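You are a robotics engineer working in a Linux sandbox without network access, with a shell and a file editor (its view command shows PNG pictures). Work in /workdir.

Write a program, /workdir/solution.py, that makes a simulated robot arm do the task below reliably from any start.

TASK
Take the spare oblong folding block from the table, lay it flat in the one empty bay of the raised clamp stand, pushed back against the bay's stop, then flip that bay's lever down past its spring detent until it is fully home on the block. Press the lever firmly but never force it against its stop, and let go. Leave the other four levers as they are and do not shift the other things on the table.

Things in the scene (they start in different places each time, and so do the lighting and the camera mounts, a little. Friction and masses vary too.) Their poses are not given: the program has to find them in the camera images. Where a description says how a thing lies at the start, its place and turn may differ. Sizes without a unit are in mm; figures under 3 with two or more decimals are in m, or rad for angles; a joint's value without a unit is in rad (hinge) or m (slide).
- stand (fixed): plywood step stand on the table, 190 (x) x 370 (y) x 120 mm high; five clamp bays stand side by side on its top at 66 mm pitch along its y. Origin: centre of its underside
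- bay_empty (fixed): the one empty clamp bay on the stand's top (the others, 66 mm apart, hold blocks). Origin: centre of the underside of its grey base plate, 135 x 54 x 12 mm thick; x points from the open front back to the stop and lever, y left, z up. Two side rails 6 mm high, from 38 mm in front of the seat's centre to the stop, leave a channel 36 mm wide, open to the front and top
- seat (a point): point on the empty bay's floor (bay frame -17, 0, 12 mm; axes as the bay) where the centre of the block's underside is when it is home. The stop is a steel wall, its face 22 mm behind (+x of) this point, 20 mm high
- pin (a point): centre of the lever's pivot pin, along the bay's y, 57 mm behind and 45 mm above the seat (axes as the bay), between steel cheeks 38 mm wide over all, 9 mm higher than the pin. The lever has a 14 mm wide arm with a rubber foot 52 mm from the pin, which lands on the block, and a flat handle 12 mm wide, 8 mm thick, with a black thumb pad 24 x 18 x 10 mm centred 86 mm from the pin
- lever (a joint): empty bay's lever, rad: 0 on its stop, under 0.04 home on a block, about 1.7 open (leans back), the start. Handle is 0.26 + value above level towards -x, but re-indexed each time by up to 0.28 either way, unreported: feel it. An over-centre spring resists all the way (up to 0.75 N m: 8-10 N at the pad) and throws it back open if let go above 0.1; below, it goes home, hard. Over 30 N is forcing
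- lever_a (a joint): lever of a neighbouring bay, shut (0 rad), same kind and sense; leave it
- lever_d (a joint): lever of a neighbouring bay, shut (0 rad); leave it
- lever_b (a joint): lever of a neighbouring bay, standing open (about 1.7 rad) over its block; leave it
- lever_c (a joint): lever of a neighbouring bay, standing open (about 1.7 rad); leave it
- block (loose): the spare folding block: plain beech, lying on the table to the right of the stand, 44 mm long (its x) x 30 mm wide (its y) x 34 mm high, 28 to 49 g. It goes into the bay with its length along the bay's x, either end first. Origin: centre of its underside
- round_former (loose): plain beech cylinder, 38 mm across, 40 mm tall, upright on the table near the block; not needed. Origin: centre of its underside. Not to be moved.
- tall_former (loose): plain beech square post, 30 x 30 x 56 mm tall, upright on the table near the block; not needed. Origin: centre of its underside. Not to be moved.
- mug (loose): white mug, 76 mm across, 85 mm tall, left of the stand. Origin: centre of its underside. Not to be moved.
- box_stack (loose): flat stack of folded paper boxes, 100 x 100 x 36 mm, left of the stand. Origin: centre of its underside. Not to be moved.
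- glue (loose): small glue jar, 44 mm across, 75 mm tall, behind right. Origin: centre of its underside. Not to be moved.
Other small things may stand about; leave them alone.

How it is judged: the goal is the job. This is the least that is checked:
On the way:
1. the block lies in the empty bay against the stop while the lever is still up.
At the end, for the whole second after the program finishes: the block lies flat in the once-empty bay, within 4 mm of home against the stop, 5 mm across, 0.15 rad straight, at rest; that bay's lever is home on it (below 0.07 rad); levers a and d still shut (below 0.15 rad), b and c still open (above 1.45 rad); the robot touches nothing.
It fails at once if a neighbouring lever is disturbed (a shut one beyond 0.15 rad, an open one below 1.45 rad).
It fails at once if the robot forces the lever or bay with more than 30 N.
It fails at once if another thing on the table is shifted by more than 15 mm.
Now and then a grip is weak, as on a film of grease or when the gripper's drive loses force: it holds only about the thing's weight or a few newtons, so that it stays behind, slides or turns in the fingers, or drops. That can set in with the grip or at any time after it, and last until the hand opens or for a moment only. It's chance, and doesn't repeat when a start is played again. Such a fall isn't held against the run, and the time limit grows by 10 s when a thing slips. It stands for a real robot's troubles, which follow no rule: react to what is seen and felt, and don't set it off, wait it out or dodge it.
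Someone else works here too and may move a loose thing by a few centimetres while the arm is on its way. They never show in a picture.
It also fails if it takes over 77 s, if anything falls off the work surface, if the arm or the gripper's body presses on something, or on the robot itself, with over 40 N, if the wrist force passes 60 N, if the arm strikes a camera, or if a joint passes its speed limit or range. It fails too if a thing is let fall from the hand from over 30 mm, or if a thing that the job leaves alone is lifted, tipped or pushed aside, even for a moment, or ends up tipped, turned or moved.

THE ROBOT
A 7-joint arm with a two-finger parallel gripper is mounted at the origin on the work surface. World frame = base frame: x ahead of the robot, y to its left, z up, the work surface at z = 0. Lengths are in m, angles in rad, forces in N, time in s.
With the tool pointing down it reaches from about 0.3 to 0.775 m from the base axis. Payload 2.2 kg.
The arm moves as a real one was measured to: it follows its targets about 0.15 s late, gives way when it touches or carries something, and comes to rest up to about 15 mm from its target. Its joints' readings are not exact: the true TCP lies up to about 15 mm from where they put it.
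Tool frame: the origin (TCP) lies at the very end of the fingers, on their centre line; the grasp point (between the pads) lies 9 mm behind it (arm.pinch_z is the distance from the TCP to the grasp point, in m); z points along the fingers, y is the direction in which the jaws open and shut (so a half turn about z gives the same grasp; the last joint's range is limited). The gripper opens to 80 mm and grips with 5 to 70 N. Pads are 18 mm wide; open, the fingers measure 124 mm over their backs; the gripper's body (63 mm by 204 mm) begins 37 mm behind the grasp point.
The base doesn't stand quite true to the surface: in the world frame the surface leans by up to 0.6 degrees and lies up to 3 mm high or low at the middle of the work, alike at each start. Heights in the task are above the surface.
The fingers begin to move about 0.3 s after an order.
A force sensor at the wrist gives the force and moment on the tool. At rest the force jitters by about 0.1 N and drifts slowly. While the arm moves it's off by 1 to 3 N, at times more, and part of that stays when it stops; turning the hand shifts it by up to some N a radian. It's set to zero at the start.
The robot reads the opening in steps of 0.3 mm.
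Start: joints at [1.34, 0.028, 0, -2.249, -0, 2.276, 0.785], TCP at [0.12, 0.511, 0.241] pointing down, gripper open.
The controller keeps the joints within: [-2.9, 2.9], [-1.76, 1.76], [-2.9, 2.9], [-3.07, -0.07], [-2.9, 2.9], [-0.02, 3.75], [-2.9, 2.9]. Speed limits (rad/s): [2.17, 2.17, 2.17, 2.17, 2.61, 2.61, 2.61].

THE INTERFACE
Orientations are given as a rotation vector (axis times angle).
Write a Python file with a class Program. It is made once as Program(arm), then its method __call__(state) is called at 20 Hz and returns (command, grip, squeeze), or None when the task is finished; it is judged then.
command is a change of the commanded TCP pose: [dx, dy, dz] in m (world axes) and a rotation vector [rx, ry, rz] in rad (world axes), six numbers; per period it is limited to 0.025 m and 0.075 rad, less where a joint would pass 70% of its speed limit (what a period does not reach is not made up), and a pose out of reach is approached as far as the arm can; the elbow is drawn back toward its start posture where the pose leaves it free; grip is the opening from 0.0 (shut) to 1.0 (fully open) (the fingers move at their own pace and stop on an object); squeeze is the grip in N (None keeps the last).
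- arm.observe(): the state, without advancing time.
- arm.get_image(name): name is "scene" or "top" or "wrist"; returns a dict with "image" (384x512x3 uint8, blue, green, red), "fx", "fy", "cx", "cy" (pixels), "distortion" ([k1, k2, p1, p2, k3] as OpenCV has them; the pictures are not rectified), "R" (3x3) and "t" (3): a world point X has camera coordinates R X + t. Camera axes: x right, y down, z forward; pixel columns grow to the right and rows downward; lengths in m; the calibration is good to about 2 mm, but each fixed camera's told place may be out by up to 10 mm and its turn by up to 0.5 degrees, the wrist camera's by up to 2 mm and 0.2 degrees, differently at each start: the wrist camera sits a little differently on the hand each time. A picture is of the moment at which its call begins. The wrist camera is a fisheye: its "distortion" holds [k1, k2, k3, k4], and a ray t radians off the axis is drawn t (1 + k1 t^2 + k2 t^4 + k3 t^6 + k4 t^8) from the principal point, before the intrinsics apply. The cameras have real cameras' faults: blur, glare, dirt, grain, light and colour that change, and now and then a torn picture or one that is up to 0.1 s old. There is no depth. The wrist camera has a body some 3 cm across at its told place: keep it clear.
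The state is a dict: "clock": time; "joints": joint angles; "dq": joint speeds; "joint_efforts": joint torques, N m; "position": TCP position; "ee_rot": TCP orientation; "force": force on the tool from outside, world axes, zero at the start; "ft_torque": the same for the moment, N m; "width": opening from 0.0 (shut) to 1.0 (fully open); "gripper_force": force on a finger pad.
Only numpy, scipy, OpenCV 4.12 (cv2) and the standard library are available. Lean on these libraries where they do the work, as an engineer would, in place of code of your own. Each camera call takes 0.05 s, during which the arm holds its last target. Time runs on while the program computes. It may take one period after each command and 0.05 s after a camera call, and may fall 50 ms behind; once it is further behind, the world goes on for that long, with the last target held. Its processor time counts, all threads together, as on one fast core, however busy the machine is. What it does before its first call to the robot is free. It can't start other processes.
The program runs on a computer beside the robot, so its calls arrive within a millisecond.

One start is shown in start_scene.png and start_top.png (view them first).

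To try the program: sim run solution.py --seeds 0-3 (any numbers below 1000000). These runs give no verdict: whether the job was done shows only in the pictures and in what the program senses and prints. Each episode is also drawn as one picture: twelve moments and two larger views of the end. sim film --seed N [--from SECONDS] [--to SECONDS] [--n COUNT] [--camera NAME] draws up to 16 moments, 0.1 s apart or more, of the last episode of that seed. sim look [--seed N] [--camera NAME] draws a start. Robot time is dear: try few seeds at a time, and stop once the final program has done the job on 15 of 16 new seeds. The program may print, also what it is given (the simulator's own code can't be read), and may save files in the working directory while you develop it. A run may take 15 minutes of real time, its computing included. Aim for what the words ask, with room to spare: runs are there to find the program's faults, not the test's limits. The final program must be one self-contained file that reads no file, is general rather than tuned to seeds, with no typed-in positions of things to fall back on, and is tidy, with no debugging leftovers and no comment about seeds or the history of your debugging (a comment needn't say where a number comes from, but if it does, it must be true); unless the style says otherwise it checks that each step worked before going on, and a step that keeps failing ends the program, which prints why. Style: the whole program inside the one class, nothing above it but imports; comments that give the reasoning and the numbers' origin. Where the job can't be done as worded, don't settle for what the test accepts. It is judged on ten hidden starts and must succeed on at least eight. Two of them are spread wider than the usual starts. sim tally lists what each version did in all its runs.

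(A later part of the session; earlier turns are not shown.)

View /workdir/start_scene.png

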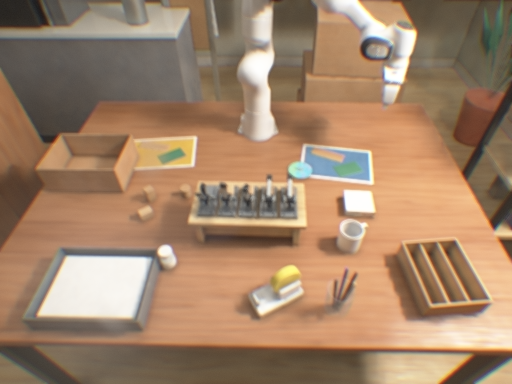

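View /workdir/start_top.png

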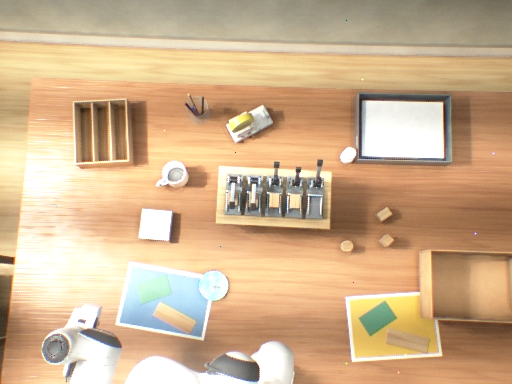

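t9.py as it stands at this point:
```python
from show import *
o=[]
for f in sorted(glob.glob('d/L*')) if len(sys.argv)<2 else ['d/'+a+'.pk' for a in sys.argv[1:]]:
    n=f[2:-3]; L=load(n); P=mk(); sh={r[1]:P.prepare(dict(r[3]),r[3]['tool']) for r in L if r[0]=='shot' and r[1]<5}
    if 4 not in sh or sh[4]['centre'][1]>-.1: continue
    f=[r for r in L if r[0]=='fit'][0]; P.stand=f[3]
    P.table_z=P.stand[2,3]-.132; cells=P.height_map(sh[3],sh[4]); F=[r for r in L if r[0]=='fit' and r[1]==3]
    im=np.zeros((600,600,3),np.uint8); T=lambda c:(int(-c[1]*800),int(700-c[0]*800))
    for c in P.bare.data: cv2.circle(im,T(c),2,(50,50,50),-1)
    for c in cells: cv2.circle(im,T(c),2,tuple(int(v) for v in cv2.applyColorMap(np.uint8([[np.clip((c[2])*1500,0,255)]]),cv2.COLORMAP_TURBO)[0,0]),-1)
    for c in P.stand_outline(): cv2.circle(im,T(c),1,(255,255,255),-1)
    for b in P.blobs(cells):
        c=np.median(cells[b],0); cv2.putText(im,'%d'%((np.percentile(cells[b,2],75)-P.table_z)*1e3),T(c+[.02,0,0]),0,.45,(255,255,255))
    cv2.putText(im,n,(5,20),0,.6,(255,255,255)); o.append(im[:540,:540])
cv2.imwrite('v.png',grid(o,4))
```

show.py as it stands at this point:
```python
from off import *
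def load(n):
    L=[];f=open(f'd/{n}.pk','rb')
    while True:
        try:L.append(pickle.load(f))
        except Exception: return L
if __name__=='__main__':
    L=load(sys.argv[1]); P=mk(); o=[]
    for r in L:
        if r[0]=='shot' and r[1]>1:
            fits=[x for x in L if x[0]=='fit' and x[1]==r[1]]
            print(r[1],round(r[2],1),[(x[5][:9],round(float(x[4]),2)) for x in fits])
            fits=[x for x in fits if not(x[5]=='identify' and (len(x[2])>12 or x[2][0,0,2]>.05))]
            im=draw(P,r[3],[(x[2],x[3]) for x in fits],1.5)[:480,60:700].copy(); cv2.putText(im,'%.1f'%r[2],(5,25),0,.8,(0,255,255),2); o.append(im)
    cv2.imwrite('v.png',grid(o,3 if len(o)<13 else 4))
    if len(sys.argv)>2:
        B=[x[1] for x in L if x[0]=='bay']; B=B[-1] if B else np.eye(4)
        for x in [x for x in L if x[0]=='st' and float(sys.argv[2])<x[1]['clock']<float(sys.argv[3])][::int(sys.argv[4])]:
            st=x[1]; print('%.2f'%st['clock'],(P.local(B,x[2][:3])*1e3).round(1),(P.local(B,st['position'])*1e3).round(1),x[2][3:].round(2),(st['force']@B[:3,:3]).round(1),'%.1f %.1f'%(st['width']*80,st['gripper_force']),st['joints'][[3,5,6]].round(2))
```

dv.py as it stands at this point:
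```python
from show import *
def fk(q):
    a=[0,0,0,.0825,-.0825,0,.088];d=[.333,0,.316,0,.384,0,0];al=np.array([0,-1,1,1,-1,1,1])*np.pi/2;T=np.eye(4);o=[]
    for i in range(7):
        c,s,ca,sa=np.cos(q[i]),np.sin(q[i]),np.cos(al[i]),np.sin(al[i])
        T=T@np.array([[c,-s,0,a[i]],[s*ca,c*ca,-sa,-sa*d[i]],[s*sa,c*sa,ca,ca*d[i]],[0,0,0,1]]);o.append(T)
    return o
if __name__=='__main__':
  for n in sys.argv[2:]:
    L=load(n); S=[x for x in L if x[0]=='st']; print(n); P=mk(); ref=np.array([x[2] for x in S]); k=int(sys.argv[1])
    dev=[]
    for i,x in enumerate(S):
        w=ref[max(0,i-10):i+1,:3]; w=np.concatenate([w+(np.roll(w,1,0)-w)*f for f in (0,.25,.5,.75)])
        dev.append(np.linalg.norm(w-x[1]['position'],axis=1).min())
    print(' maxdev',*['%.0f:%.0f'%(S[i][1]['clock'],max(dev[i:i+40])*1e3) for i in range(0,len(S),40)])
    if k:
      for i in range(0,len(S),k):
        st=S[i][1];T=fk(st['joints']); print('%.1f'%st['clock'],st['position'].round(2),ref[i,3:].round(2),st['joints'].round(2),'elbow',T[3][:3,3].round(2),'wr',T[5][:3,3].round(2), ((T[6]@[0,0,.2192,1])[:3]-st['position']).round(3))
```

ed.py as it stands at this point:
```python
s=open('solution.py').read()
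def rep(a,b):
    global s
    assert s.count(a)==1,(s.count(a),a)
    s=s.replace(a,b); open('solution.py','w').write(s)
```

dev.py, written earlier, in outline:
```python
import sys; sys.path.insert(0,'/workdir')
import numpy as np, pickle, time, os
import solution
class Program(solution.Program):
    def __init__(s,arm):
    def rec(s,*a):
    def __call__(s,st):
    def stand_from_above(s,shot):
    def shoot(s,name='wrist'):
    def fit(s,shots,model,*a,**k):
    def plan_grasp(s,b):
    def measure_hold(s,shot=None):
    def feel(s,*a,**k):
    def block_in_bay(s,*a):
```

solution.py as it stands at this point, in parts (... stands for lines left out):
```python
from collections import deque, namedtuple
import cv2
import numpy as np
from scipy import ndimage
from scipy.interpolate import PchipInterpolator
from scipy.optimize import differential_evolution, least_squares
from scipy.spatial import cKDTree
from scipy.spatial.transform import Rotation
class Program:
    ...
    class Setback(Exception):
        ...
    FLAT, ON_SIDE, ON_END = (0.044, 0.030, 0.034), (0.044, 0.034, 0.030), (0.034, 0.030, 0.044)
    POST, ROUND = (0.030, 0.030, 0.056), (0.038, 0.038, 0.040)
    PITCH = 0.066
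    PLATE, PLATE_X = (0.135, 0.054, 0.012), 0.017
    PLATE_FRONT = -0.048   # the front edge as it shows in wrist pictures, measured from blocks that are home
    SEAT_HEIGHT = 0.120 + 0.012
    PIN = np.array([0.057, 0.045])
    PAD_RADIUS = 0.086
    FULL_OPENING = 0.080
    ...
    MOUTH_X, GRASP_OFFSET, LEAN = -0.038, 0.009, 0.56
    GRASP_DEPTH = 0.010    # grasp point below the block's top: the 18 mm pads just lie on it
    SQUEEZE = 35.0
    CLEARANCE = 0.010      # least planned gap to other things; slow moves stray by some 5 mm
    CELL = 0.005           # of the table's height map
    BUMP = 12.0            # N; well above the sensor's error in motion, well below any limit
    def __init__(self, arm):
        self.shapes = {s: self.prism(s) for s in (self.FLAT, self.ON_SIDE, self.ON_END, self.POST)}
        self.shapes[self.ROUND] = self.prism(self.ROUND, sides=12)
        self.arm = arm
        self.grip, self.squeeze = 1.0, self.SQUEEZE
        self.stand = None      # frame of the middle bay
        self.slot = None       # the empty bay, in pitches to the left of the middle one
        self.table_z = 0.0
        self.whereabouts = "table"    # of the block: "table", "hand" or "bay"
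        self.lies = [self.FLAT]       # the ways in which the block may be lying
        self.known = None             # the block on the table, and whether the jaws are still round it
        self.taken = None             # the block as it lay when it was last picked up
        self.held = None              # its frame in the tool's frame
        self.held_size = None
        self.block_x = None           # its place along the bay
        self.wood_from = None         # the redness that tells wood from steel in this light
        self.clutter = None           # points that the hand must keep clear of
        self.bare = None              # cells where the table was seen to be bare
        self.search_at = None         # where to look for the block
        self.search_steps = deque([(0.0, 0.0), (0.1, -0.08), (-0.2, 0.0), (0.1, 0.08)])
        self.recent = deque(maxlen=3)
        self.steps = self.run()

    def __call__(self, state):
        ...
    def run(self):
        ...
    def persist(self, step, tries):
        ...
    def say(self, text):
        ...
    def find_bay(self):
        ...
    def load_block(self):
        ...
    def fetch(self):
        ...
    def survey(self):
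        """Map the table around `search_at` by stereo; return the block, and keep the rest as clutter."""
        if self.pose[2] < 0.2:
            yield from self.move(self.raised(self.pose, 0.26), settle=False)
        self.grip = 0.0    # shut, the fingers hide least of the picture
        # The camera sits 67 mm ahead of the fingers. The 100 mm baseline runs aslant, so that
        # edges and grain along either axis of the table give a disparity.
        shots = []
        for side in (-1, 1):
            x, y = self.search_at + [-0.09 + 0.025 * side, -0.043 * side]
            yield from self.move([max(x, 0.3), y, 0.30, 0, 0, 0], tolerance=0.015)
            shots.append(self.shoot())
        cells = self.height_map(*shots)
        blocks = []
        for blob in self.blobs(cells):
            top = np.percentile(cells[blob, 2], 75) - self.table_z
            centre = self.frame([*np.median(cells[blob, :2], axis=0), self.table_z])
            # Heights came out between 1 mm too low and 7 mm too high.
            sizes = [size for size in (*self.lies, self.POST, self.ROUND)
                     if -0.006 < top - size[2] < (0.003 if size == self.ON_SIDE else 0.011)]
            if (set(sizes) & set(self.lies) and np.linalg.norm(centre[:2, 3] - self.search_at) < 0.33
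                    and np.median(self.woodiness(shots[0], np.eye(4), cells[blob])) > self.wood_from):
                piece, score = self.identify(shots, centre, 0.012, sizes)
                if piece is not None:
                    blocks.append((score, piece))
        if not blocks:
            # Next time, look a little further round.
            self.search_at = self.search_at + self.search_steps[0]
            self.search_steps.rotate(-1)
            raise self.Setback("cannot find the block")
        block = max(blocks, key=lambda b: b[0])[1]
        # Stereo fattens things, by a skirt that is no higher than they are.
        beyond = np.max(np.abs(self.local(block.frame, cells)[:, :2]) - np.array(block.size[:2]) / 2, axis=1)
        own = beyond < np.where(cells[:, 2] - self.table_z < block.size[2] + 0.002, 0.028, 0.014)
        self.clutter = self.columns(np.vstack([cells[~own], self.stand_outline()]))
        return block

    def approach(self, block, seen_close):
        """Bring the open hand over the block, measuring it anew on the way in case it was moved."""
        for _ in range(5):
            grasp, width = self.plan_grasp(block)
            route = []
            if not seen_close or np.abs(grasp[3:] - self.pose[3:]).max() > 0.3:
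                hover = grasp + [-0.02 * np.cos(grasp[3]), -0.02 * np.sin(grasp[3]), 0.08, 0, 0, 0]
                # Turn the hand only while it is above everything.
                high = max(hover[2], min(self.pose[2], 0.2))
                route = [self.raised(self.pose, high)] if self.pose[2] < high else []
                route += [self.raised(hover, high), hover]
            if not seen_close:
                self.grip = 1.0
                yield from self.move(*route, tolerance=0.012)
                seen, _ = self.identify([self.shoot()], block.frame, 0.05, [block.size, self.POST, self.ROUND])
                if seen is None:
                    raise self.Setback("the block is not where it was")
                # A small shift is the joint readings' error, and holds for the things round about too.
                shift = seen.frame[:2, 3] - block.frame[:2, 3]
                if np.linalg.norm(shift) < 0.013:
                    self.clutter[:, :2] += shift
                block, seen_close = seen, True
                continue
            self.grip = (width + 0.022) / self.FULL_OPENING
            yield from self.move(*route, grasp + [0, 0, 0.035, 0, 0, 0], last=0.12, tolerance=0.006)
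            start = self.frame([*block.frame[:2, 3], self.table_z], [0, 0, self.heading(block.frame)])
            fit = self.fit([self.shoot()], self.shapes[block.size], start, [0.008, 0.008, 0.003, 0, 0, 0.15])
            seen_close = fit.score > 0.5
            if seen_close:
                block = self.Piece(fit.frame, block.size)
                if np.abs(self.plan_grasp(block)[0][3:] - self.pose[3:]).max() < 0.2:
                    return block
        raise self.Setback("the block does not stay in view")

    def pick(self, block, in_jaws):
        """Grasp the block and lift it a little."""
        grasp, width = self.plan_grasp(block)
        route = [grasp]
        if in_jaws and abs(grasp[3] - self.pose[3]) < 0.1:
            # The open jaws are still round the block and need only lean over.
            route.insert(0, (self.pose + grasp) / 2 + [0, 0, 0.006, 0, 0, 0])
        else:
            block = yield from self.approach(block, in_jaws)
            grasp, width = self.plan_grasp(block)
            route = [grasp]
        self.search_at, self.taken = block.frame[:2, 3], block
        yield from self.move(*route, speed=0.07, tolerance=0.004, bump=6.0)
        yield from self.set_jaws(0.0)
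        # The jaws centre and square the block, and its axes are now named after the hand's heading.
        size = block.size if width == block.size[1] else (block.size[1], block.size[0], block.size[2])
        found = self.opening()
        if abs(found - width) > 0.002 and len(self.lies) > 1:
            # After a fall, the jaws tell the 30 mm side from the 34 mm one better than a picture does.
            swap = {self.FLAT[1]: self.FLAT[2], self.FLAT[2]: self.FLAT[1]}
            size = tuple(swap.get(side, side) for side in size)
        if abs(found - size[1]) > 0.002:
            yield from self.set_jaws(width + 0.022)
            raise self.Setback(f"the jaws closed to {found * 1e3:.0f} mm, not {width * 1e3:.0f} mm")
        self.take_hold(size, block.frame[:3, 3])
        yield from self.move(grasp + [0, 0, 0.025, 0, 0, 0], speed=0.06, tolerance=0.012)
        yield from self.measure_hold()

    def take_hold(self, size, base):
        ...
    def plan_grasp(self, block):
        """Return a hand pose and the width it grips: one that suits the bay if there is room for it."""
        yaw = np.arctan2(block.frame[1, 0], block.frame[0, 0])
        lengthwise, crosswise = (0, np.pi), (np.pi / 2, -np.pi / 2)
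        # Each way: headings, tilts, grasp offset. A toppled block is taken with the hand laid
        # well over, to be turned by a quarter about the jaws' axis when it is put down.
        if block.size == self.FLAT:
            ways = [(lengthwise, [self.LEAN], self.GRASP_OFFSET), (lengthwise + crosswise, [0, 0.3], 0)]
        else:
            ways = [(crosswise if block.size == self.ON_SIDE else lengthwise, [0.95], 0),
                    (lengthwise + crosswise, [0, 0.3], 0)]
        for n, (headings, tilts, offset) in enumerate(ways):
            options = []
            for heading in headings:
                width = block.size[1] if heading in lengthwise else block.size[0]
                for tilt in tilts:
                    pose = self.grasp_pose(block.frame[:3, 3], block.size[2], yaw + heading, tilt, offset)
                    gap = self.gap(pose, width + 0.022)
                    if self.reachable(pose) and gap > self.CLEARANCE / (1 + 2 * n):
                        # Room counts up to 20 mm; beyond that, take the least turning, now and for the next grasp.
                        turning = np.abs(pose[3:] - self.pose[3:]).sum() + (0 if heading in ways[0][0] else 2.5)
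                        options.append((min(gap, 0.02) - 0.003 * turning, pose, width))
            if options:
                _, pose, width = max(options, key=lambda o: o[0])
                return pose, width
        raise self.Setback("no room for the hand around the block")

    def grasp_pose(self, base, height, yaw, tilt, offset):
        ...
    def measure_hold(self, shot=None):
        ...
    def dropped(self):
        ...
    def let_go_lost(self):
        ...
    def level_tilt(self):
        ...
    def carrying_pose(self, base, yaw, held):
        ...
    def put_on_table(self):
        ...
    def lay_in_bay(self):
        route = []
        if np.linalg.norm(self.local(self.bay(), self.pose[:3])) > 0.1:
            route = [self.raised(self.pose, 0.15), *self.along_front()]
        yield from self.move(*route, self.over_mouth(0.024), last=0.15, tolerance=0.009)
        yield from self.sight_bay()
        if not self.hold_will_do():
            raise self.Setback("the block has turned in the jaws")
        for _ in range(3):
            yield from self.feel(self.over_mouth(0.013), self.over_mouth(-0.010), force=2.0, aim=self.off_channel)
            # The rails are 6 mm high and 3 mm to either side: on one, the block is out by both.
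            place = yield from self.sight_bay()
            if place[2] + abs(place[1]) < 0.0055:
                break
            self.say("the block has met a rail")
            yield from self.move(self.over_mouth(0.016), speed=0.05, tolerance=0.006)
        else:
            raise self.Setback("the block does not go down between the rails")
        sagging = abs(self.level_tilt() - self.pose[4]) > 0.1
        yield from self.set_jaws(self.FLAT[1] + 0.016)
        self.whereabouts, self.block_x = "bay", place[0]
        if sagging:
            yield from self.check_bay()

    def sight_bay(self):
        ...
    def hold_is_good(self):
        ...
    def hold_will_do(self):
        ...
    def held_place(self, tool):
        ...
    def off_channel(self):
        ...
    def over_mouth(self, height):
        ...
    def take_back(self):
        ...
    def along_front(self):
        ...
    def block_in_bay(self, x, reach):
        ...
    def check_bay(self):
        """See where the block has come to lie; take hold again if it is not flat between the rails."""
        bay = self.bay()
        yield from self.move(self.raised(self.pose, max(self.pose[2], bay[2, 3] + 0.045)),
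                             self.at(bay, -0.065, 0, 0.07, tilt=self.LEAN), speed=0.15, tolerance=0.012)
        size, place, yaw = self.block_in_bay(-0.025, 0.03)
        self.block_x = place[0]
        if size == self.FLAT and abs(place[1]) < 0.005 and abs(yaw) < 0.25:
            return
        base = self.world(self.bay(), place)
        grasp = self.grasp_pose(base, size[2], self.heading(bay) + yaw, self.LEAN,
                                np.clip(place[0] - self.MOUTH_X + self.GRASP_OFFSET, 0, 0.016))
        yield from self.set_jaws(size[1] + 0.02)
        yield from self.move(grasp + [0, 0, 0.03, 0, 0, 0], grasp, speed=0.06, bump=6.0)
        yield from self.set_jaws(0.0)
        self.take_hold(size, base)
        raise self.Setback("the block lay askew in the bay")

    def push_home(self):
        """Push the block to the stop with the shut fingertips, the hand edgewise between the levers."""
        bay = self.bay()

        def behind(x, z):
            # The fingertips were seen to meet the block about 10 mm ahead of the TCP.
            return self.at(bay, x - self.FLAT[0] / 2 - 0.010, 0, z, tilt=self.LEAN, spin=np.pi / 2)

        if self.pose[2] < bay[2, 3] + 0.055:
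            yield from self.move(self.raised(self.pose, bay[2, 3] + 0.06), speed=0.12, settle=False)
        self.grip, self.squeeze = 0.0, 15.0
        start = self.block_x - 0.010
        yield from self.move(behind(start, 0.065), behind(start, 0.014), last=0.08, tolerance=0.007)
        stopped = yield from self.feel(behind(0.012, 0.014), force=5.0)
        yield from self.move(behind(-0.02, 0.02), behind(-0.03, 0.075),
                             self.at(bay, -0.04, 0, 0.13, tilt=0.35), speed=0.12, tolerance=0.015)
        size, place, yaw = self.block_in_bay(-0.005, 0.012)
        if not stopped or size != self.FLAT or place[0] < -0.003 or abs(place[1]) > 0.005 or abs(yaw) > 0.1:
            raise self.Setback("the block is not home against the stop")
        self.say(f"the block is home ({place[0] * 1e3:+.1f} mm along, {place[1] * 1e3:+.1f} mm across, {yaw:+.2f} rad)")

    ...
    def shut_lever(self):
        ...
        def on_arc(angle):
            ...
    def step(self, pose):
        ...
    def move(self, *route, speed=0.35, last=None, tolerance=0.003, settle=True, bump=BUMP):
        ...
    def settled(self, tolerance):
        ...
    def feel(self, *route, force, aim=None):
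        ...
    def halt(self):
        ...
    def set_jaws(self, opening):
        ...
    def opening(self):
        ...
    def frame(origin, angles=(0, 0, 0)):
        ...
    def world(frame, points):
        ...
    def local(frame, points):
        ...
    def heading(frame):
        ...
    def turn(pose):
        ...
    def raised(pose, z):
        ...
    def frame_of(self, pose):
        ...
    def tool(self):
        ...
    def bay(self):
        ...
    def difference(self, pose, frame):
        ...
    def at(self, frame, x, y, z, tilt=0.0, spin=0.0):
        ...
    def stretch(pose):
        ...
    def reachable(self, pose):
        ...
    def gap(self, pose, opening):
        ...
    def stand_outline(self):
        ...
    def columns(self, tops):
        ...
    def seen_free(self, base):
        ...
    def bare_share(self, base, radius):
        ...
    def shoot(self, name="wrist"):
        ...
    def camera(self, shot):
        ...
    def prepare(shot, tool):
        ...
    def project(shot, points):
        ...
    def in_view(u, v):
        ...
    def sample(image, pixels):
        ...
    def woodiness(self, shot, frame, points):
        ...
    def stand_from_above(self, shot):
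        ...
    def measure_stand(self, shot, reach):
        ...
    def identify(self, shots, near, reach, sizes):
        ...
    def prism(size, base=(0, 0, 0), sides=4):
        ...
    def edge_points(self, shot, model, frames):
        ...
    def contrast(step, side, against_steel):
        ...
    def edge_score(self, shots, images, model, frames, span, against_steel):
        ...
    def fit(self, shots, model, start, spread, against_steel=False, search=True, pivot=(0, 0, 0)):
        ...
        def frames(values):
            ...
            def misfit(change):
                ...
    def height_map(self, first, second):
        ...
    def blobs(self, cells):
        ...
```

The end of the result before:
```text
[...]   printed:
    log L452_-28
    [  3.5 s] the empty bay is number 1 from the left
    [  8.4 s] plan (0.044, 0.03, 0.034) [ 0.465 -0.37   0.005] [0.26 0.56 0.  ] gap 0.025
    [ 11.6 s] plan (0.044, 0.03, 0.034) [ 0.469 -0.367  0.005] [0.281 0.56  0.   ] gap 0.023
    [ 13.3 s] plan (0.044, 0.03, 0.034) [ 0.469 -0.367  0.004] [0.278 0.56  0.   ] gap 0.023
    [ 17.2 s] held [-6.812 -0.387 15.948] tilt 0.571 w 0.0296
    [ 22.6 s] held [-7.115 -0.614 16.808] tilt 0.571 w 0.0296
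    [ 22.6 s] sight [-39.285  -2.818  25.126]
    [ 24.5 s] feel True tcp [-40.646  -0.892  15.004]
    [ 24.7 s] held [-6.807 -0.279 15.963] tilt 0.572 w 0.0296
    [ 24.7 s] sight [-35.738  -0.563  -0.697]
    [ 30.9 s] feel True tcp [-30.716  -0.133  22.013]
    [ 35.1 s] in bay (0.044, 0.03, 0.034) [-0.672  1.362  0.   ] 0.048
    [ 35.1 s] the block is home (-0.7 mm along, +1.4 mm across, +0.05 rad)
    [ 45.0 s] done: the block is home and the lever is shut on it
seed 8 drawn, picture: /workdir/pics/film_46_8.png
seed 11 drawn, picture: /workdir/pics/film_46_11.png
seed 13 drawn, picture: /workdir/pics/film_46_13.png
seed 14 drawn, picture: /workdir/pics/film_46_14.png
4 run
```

```bash
cd /workdir && python t9.py L611_8 L530_-10 L557_203 L452_-28 && cp v.png v2.png; python show.py L452_-28 26 33 4; python dv.py 2>/dev/null | head -0
```

View /workdir/v2.png

View /workdir/pics/film_46_14.png

```text
2 3.5 [('measure_s', 0.57)]
3 6.0 [('identify', 0.76), ('identify', 0.54), ('identify', 0.69)]
4 8.4 []
5 11.6 [('identify', 0.79), ('identify', 0.6), ('identify', 0.52)]
6 13.3 [('approach', 0.78)]
7 17.2 [('measure_h', 0.78)]
8 22.6 [('measure_s', 0.45), ('measure_h', 0.74)]
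9 24.7 [('measure_s', 0.43), ('measure_h', 0.77)]
10 35.1 [('measure_s', 0.6), ('block_in_', 0.78)]
11 45.0 []
26.05 [-39.3   0.9  53.9] [-29.4  -1.4  37.6] [0.1  0.57 0.  ] [ 0.1 -0.5 -0.3] 46.1 0.0 [-2.76  2.82 -0.48]
26.25 [-39.4   0.9  57.4] [-32.2   1.5  55.2] [0.1  0.57 0.  ] [0.6 0.4 0.5] 46.1 0.0 [-2.79  2.84 -0.38]
26.45 [-42.    0.9  58. ] [-38.    2.   57.5] [0.1  0.56 0.11] [-0.3  0.3 -0.4] 46.1 0.0 [-2.81  2.86 -0.34]
26.65 [-47.8   0.9  59.2] [-42.2   0.8  56.9] [0.1  0.52 0.36] [ 0.   0.7 -0.4] 39.8 0.0 [-2.82  2.87 -0.34]
26.85 [-55.4   0.9  60.5] [-47.3   1.1  58.1] [0.1  0.48 0.67] [-0.7 -0.1 -0.5] 20.4 0.0 [-2.84  2.87 -0.43]
27.05 [-62.2   0.9  61.3] [-53.6  -0.1  59.3] [0.1  0.45 0.96] [ 0.6 -0.5 -0.3] 1.9 0.0 [-2.87  2.87 -0.6 ]
27.25 [-68.    0.9  61.9] [-59.9   0.4  58.8] [0.1  0.41 1.2 ] [ 0.1 -0.2  0.2] 0.3 0.0 [-2.89  2.84 -0.8 ]
27.45 [-72.5   0.9  62.2] [-65.5   0.7  59. ] [0.1  0.39 1.38] [ 0.4 -0.   0.4] 0.3 0.0 [-2.91  2.8  -0.99]
27.65 [-75.5   0.9  62.3] [-70.7   1.1  59.8] [0.1  0.37 1.51] [ 0.4 -0.3  0.7] 0.3 0.0 [-2.92  2.77 -1.15]
27.85 [-76.8   0.9  62.4] [-74.7   1.2  60.7] [0.1  0.35 1.57] [-0.2  0.2 -0.1] 0.3 0.0 [-2.93  2.74 -1.26]
28.05 [-76.9   0.9  58.7] [-77.    1.1  61.5] [0.1  0.34 1.57] [ 0.3 -0.2 -0. ] 0.3 0.0 [-2.93  2.71 -1.33]
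28.25 [-76.9   0.9  44.6] [-78.6   0.7  60.5] [0.1  0.34 1.57] [0.3 0.6 0.3] 0.3 0.0 [-2.93  2.7  -1.34]
28.45 [-76.9   0.9  26.3] [-84.7   1.3  50.4] [0.1  0.33 1.57] [-0.1  0.  -0.1] 0.3 0.0 [-2.94  2.71 -1.35]
28.65 [-76.9   0.9  14.6] [-87.    1.1  33.2] [0.1  0.33 1.57] [-0.3 -0.1  0.3] 0.3 0.0 [-2.94  2.79 -1.36]
28.85 [-76.9   0.9  11.4] [-87.1  -1.3  17.7] [0.1  0.33 1.57] [-0.  -0.3 -0.3] 0.3 0.0 [-2.94  2.88 -1.39]
29.05 [-76.9   0.9  11.4] [-81.8   0.2  11.4] [0.1  0.33 1.57] [-0.7  0.3  0.1] 0.3 0.0 [-2.93  2.94 -1.4 ]
29.25 [-76.9   0.9  11.4] [-75.9   1.9  10.2] [0.1  0.33 1.57] [0.  0.1 0.1] 0.3 0.0 [-2.91  2.98 -1.4 ]
29.45 [-72.9   0.9  11.4] [-74.6   2.1   9.3] [0.1  0.35 1.57] [-0.1 -0.1 -0.2] 0.3 0.0 [-2.91  3.   -1.4 ]
29.65 [-64.9   1.   11.4] [-71.5  -0.5  11.8] [0.1  0.38 1.57] [-0.3  0.2  0.1] 0.3 0.0 [-2.91  3.02 -1.4 ]
29.85 [-56.9   1.2  11.4] [-64.9  -0.4  14.4] [0.1  0.41 1.57] [-0.4  0.1  0.3] 0.3 0.0 [-2.9   3.09 -1.43]
30.05 [-49.3   1.3  11.4] [-56.9   0.7  16.7] [0.1  0.44 1.57] [ 0.3  0.4 -0.5] 0.3 0.0 [-2.87  3.18 -1.53]
30.25 [-43.7   1.3  11.4] [-51.3   0.6  15.8] [0.1  0.46 1.57] [-1.2 -0.3 -0.2] 0.3 0.1 [-2.8   3.25 -1.83]
30.45 [-39.7   1.4  11.4] [-41.7   3.   15.6] [0.1  0.48 1.57] [-0.2 -0.3  0.3] 0.3 0.0 [-2.74  3.28 -1.97]
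30.65 [-36.7   1.4  11.4] [-37.    2.5  16.5] [0.1  0.49 1.57] [-0.1 -0.6 -0.4] 0.3 0.0 [-2.73  3.3  -1.96]
30.85 [-30.2   2.2  20.1] [-29.9   1.4  19.4] [0.1  0.48 1.57] [-7.7  2.2  6. ] 0.3 3.5 [-2.75  3.3  -1.83]
31.05 [-37.    1.9  18.5] [-29.9   2.3  19. ] [0.1  0.49 1.57] [-9.5  2.9  7.4] 0.3 4.8 [-2.79  3.32 -1.67]
31.25 [-49.8   1.3  17.4] [-31.6   0.6  18.8] [0.1  0.49 1.57] [0.7 0.8 0.1] 0.3 0.0 [-2.84  3.34 -1.46]
31.45 [-56.2   1.2  28.2] [-43.8  -2.1  13.8] [0.1  0.48 1.57] [-0.1 -0.5 -0. ] 0.3 0.0 [-2.91  3.37 -1.29]
31.65 [-60.1   1.1  55.6] [-51.1   2.9  22.4] [0.1  0.46 1.57] [-0.9  0.3 -0. ] 0.3 0.0 [-2.93  3.36 -1.3 ]
31.85 [-61.2   1.1  74.8] [-49.7   6.5  42.2] [0.1  0.44 1.57] [-0.3  1.4 -1.6] 0.3 0.0 [-2.93  3.23 -1.3 ]
32.05 [-60.9   1.1  86.5] [-48.7   3.2  68.7] [0.1  0.42 1.52] [ 0.1 -0.  -0.2] 0.3 0.0 [-2.93  3.03 -1.26]
32.25 [-60.    1.1  97.5] [-54.    3.9  82.4] [0.1  0.41 1.4 ] [-0.1 -0.1 -0.6] 0.3 0.0 [-2.93  2.91 -1.18]
32.45 [-58.4   1.1 107.2] [-58.4   1.2  91.8] [0.1  0.39 1.21] [-0.6  1.  -0.5] 0.3 0.0 [-2.93  2.81 -1.06]
32.65 [-55.7   1.2 115.5] [-58.1   0.8 103.5] [0.1  0.38 0.98] [-1.  -0.4  0.1] 0.3 0.0 [-2.91  2.71 -0.88]
32.85 [-51.7   1.2 121.8] [-56.1   0.5 113.3] [0.1  0.37 0.69] [-0.1  0.1 -1.4] 0.3 0.0 [-2.88  2.63 -0.66]
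```

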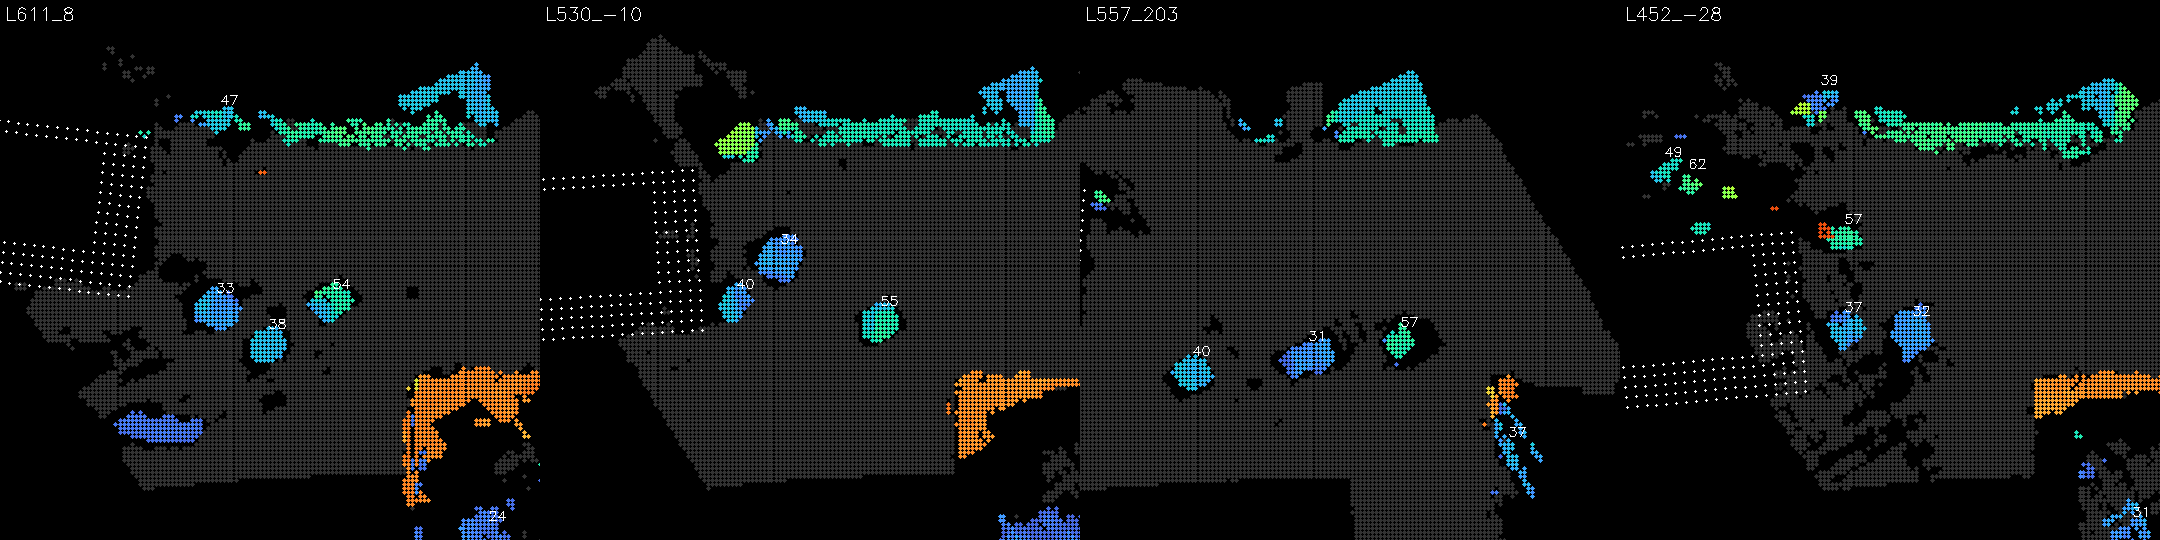

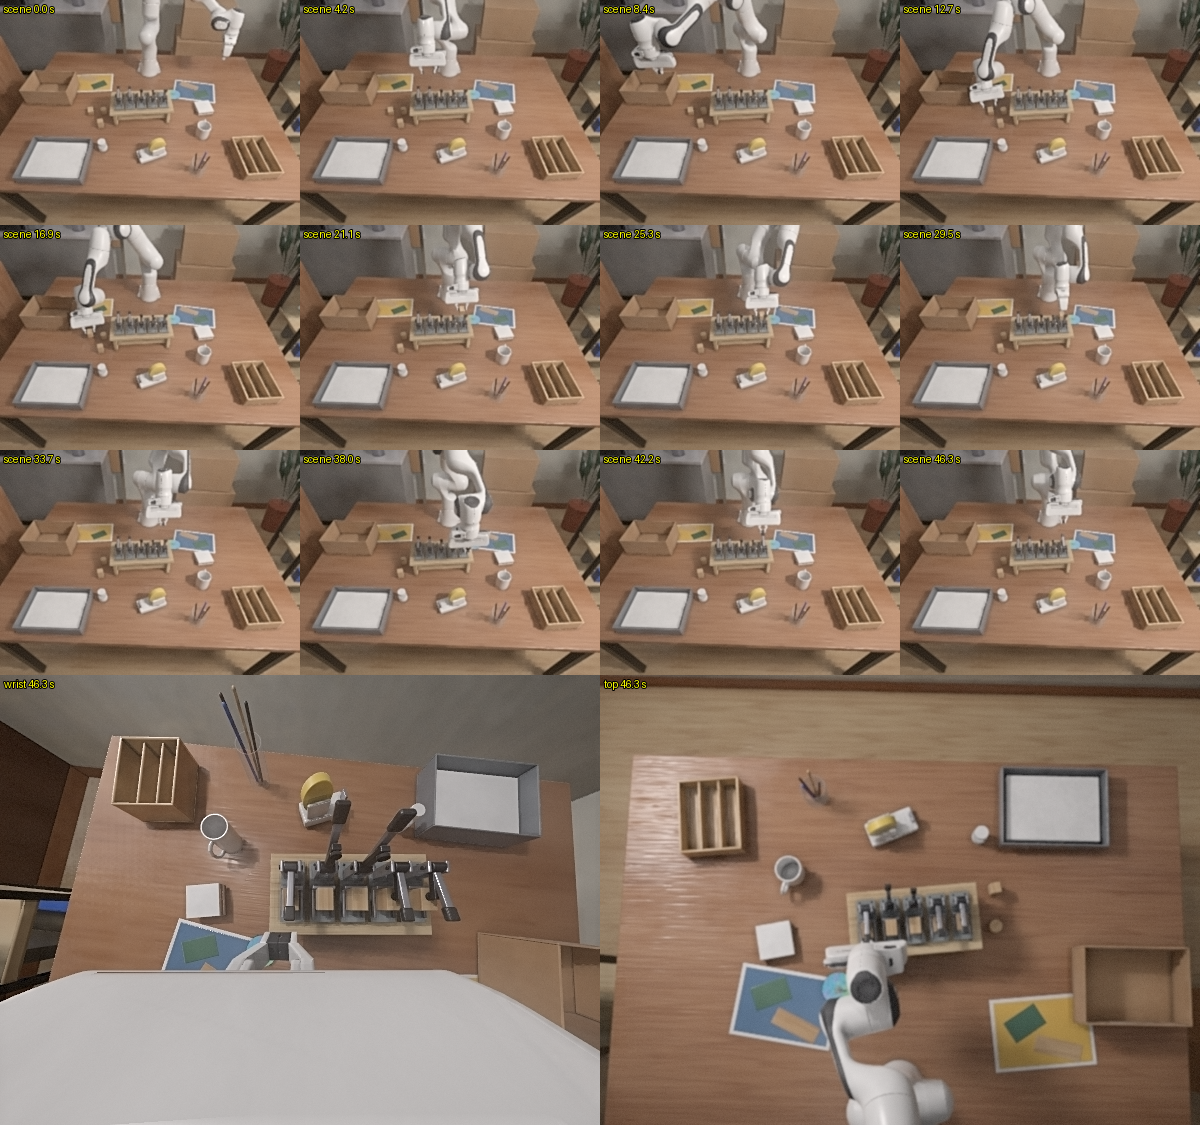

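```bash
cd /workdir && cat > e1.py <<'EOF'
from ed import *
rep('''            # Heights came out between 1 mm too low and 7 mm too high.
''','''            # Stereo heights were measured to be between 4 mm too low and 7 mm too high.
''')
rep('if -0.006 < top - size[2]','if -0.008 < top - size[2]')
rep('''        yaw = np.arctan2(block.frame[1, 0], block.frame[0, 0])
''','''        yaw = self.heading(block.frame)
''')
rep('''        grasp, width = self.plan_grasp(block)
        route = [grasp]
        if in_jaws and abs(grasp[3] - self.pose[3]) < 0.1:
            # The open jaws are still round the block and need only lean over.
            route.insert(0, (self.pose + grasp) / 2 + [0, 0, 0.006, 0, 0, 0])
''','''        grasp, width = self.plan_grasp(block)
        if in_jaws and abs(grasp[3] - self.pose[3]) < 0.1:
            # The open jaws are still round the block and need only lean over.
            route = [(self.pose + grasp) / 2 + [0, 0, 0.006, 0, 0, 0], grasp]
''')
rep('''        stopped = yield from self.feel(behind(0.012, 0.014), force=5.0)
''','''        stopped = yield from self.feel(behind(0.012, 0.014), force=5.0)
        if stopped and abs(self.block_yaw) > 0.05:
            # Friction can lock a skewed block against the stop: drag its near end into line.
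            shift = bay[:3, :3] @ [0.001, self.FLAT[0] * self.block_yaw, 0]
            yield from self.move(self.pose + np.r_[shift, 0, 0, 0], speed=0.01, tolerance=0.004)
''')
rep('''        self.block_x = None           # its place along the bay
''','''        self.block_x = None           # its place along the bay
        self.block_yaw = None         # its turn in the bay
''')
rep('''self.whereabouts, self.block_x = "bay", place[0]''','''self.whereabouts, self.block_x, self.block_yaw = "bay", place[0], 0.0''')
rep('''        self.block_x = place[0]
        if size == self.FLAT and abs''','''        self.block_x, self.block_yaw = place[0], yaw
        if size == self.FLAT and abs''')
EOF
python e1.py; cat inj1.py; cat > inj3.py <<'EOF'
import sys; sys.path.insert(0,'/workdir')
import dev
class Program(dev.Program):
    once=True
    def push_home(s):
        yield from super().push_home()
        if s.once:
            s.once=False; raise s.Setback('forced retry')
EOF
sim run inj3.py --seeds 10; sim run inj1.py --seeds 6; awk 'length>120{print FILENAME": "FNR": "length}' solution.py
```

```text
import sys; sys.path.insert(0,'/workdir')
import dev, numpy as np
class Program(dev.Program):
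    t0=None
    def __call__(s,st):
        r=super().__call__(st)
        if r is None: return r
        if s.t0 is None and s.whereabouts=='hand' and (st['position'][2]>.16):
            s.t0=st['clock']; s.say('INJECT at %s'%st['position'])
        if s.t0 is not None and st['clock']<s.t0+.25: return r[0],.5,r[2]
        return r
seed 10: stopped at 77.00 s: out of time (77.0 s, 2.15 s of it while the program computed)
  peaks (forces smoothed over 0.04 s; joint_speed as a share of its limit): {'wrist_N': 13.49, 'joint_speed': 0.73}
  printed:
    log L566_-70
    [  3.7 s] the empty bay is number 2 from the left
    [  8.3 s] plan (0.044, 0.03, 0.034) [ 0.381 -0.426  0.003] [1.804 0.    0.   ] gap 0.036
    [ 12.6 s] plan (0.044, 0.03, 0.034) [ 0.386 -0.431  0.003] [1.832 0.    0.   ] gap 0.035
    [ 14.0 s] plan (0.044, 0.03, 0.034) [ 0.387 -0.431  0.003] [1.829 0.    0.   ] gap 0.035
    [ 18.2 s] held [ 2.918 -1.596 12.167] tilt -0.011 w 0.0436
    [ 18.2 s] putting the block down to take a better hold
    [ 22.2 s] feel True tcp [-219.29  -340.453 -118.342]
    [ 22.9 s] plan (0.044, 0.03, 0.034) [ 0.359 -0.358  0.005] [1.829 0.56  0.   ] gap 0.016
    [ 27.0 s] plan (0.044, 0.03, 0.034) [ 0.36  -0.367  0.004] [1.847 0.3   0.   ] gap 0.016
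    [ 28.6 s] plan (0.044, 0.03, 0.034) [ 0.363 -0.369  0.003] [1.832 0.3   0.   ] gap 0.018
    [ 32.2 s] held [-4.947 -1.383 13.821] tilt 0.296 w 0.0296
    [ 32.2 s] putting the block down to take a better hold
    [ 36.3 s] feel True tcp [-214.726 -348.471 -116.944]
    [ 37.0 s] plan (0.044, 0.03, 0.034) [ 0.361 -0.367  0.003] [0.261 0.56  0.   ] gap 0.028
    [ 40.9 s] held [-9.581 -2.764 18.655] tilt 0.568 w 0.0296
    [ 46.0 s] held [-9.276 -2.342 17.871] tilt 0.570 w 0.0296
    [ 46.0 s] sight [-43.144  -3.615  27.507]
    [ 47.9 s] feel True tcp [-40.546  -3.144  19.128]
    [ 48.0 s] held [-9.18  -2.592 17.717] tilt 0.570 w 0.0296
    [ 48.0 s] sight [-37.458  -1.151   0.391]
    [ 55.5 s] feel True tcp [-31.335   0.214  13.907]
    [ 58.8 s] in bay (0.044, 0.03, 0.034) [-0.195 -3.147  0.   ] -0.005
    [ 58.8 s] the block is home (-0.2 mm along, -3.1 mm across, -0.00 rad)
    [ 58.8 s] forced retry; trying again
    [ 61.8 s] in bay (0.044, 0.03, 0.034) [-0.642 -3.509  0.   ] 0.003
    [ 66.0 s] feel True tcp [-31.767   0.097  16.981]
    [ 69.7 s] in bay (0.044, 0.03, 0.034) [-0.278 -3.179  0.   ] -0.008
    [ 69.7 s] the block is home (-0.3 mm along, -3.2 mm across, -0.01 rad)
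seed 10 drawn, picture: /workdir/pics/film_47_10.png
1 run
seed 6: stopped at 77.00 s: out of time (77.0 s, 6.07 s of it while the program computed)
  peaks (forces smoothed over 0.04 s; joint_speed as a share of its limit): {'wrist_N': 4.68, 'joint_speed': 0.71}
  printed:
    log L614_116
    [  3.5 s] the empty bay is number 2 from the left
    [  7.7 s] plan (0.044, 0.03, 0.034) [ 0.61  -0.23   0.004] [0.017 0.56  0.   ] gap 0.026
    [ 11.3 s] plan (0.044, 0.03, 0.034) [ 0.614 -0.223  0.007] [0.014 0.56  0.   ] gap 0.029
    [ 13.2 s] plan (0.044, 0.03, 0.034) [ 0.614 -0.223  0.006] [-0.002  0.56   0.   ] gap 0.027
    [ 17.0 s] held [-10.      0.043  14.105] tilt 0.569 w 0.0296
    [ 18.1 s] INJECT at [ 0.612 -0.224  0.163]
    [ 19.8 s] the block has slipped from the jaws; trying again
    [ 23.4 s] cannot find the block; trying again
    [ 27.6 s] cannot find the block; trying again
    [ 32.0 s] plan (0.044, 0.034, 0.03) [ 0.395 -0.114  0.004] [0.052 0.    0.   ] gap 0.040
    [ 35.3 s] the block is not where it was; trying again
    [ 40.1 s] plan (0.044, 0.034, 0.03) [ 0.395 -0.114  0.004] [0.053 0.    0.   ] gap 0.019
    [ 43.7 s] the block is not where it was; trying again
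    [ 48.4 s] plan (0.044, 0.034, 0.03) [ 0.395 -0.114  0.004] [0.046 0.    0.   ] gap 0.040
    [ 51.9 s] plan (0.044, 0.034, 0.03) [ 0.358 -0.16   0.007] [-0.001  0.     0.   ] gap 0.065
    [ 55.5 s] plan (0.044, 0.034, 0.03) [ 0.398 -0.111  0.004] [0.086 0.    0.   ] gap 0.040
    [ 57.7 s] plan (0.044, 0.034, 0.03) [ 0.398 -0.111  0.004] [0.072 0.    0.   ] gap 0.041
    [ 61.2 s] held [-0.742  0.169  8.13 ] tilt -0.004 w 0.0436
    [ 61.2 s] putting the block down to take a better hold
    [ 65.0 s] feel True tcp [-207.114 -303.431 -116.412]
    [ 65.8 s] plan (0.044, 0.034, 0.03) [ 0.395 -0.11   0.015] [1.643 0.95  0.   ] gap 0.018
    [ 70.6 s] held [-27.048  -0.184   8.82 ] tilt 0.907 w 0.0432
    [ 70.6 s] putting the block down to take a better hold
    [ 76.2 s] feel True tcp [ -58.517 -344.904 -125.377]
    [ 76.9 s] plan (0.044, 0.03, 0.034) [ 0.532 -0.151  0.007] [0.858 0.56  0.   ] gap 0.053
seed 6 drawn, picture: /workdir/pics/film_48_6.png
1 run
solution.py: 758: 121
solution.py: 827: 124
solution.py: 877: 122
solution.py: 914: 125
solution.py: 956: 123
solution.py: 961: 121
solution.py: 994: 127
```

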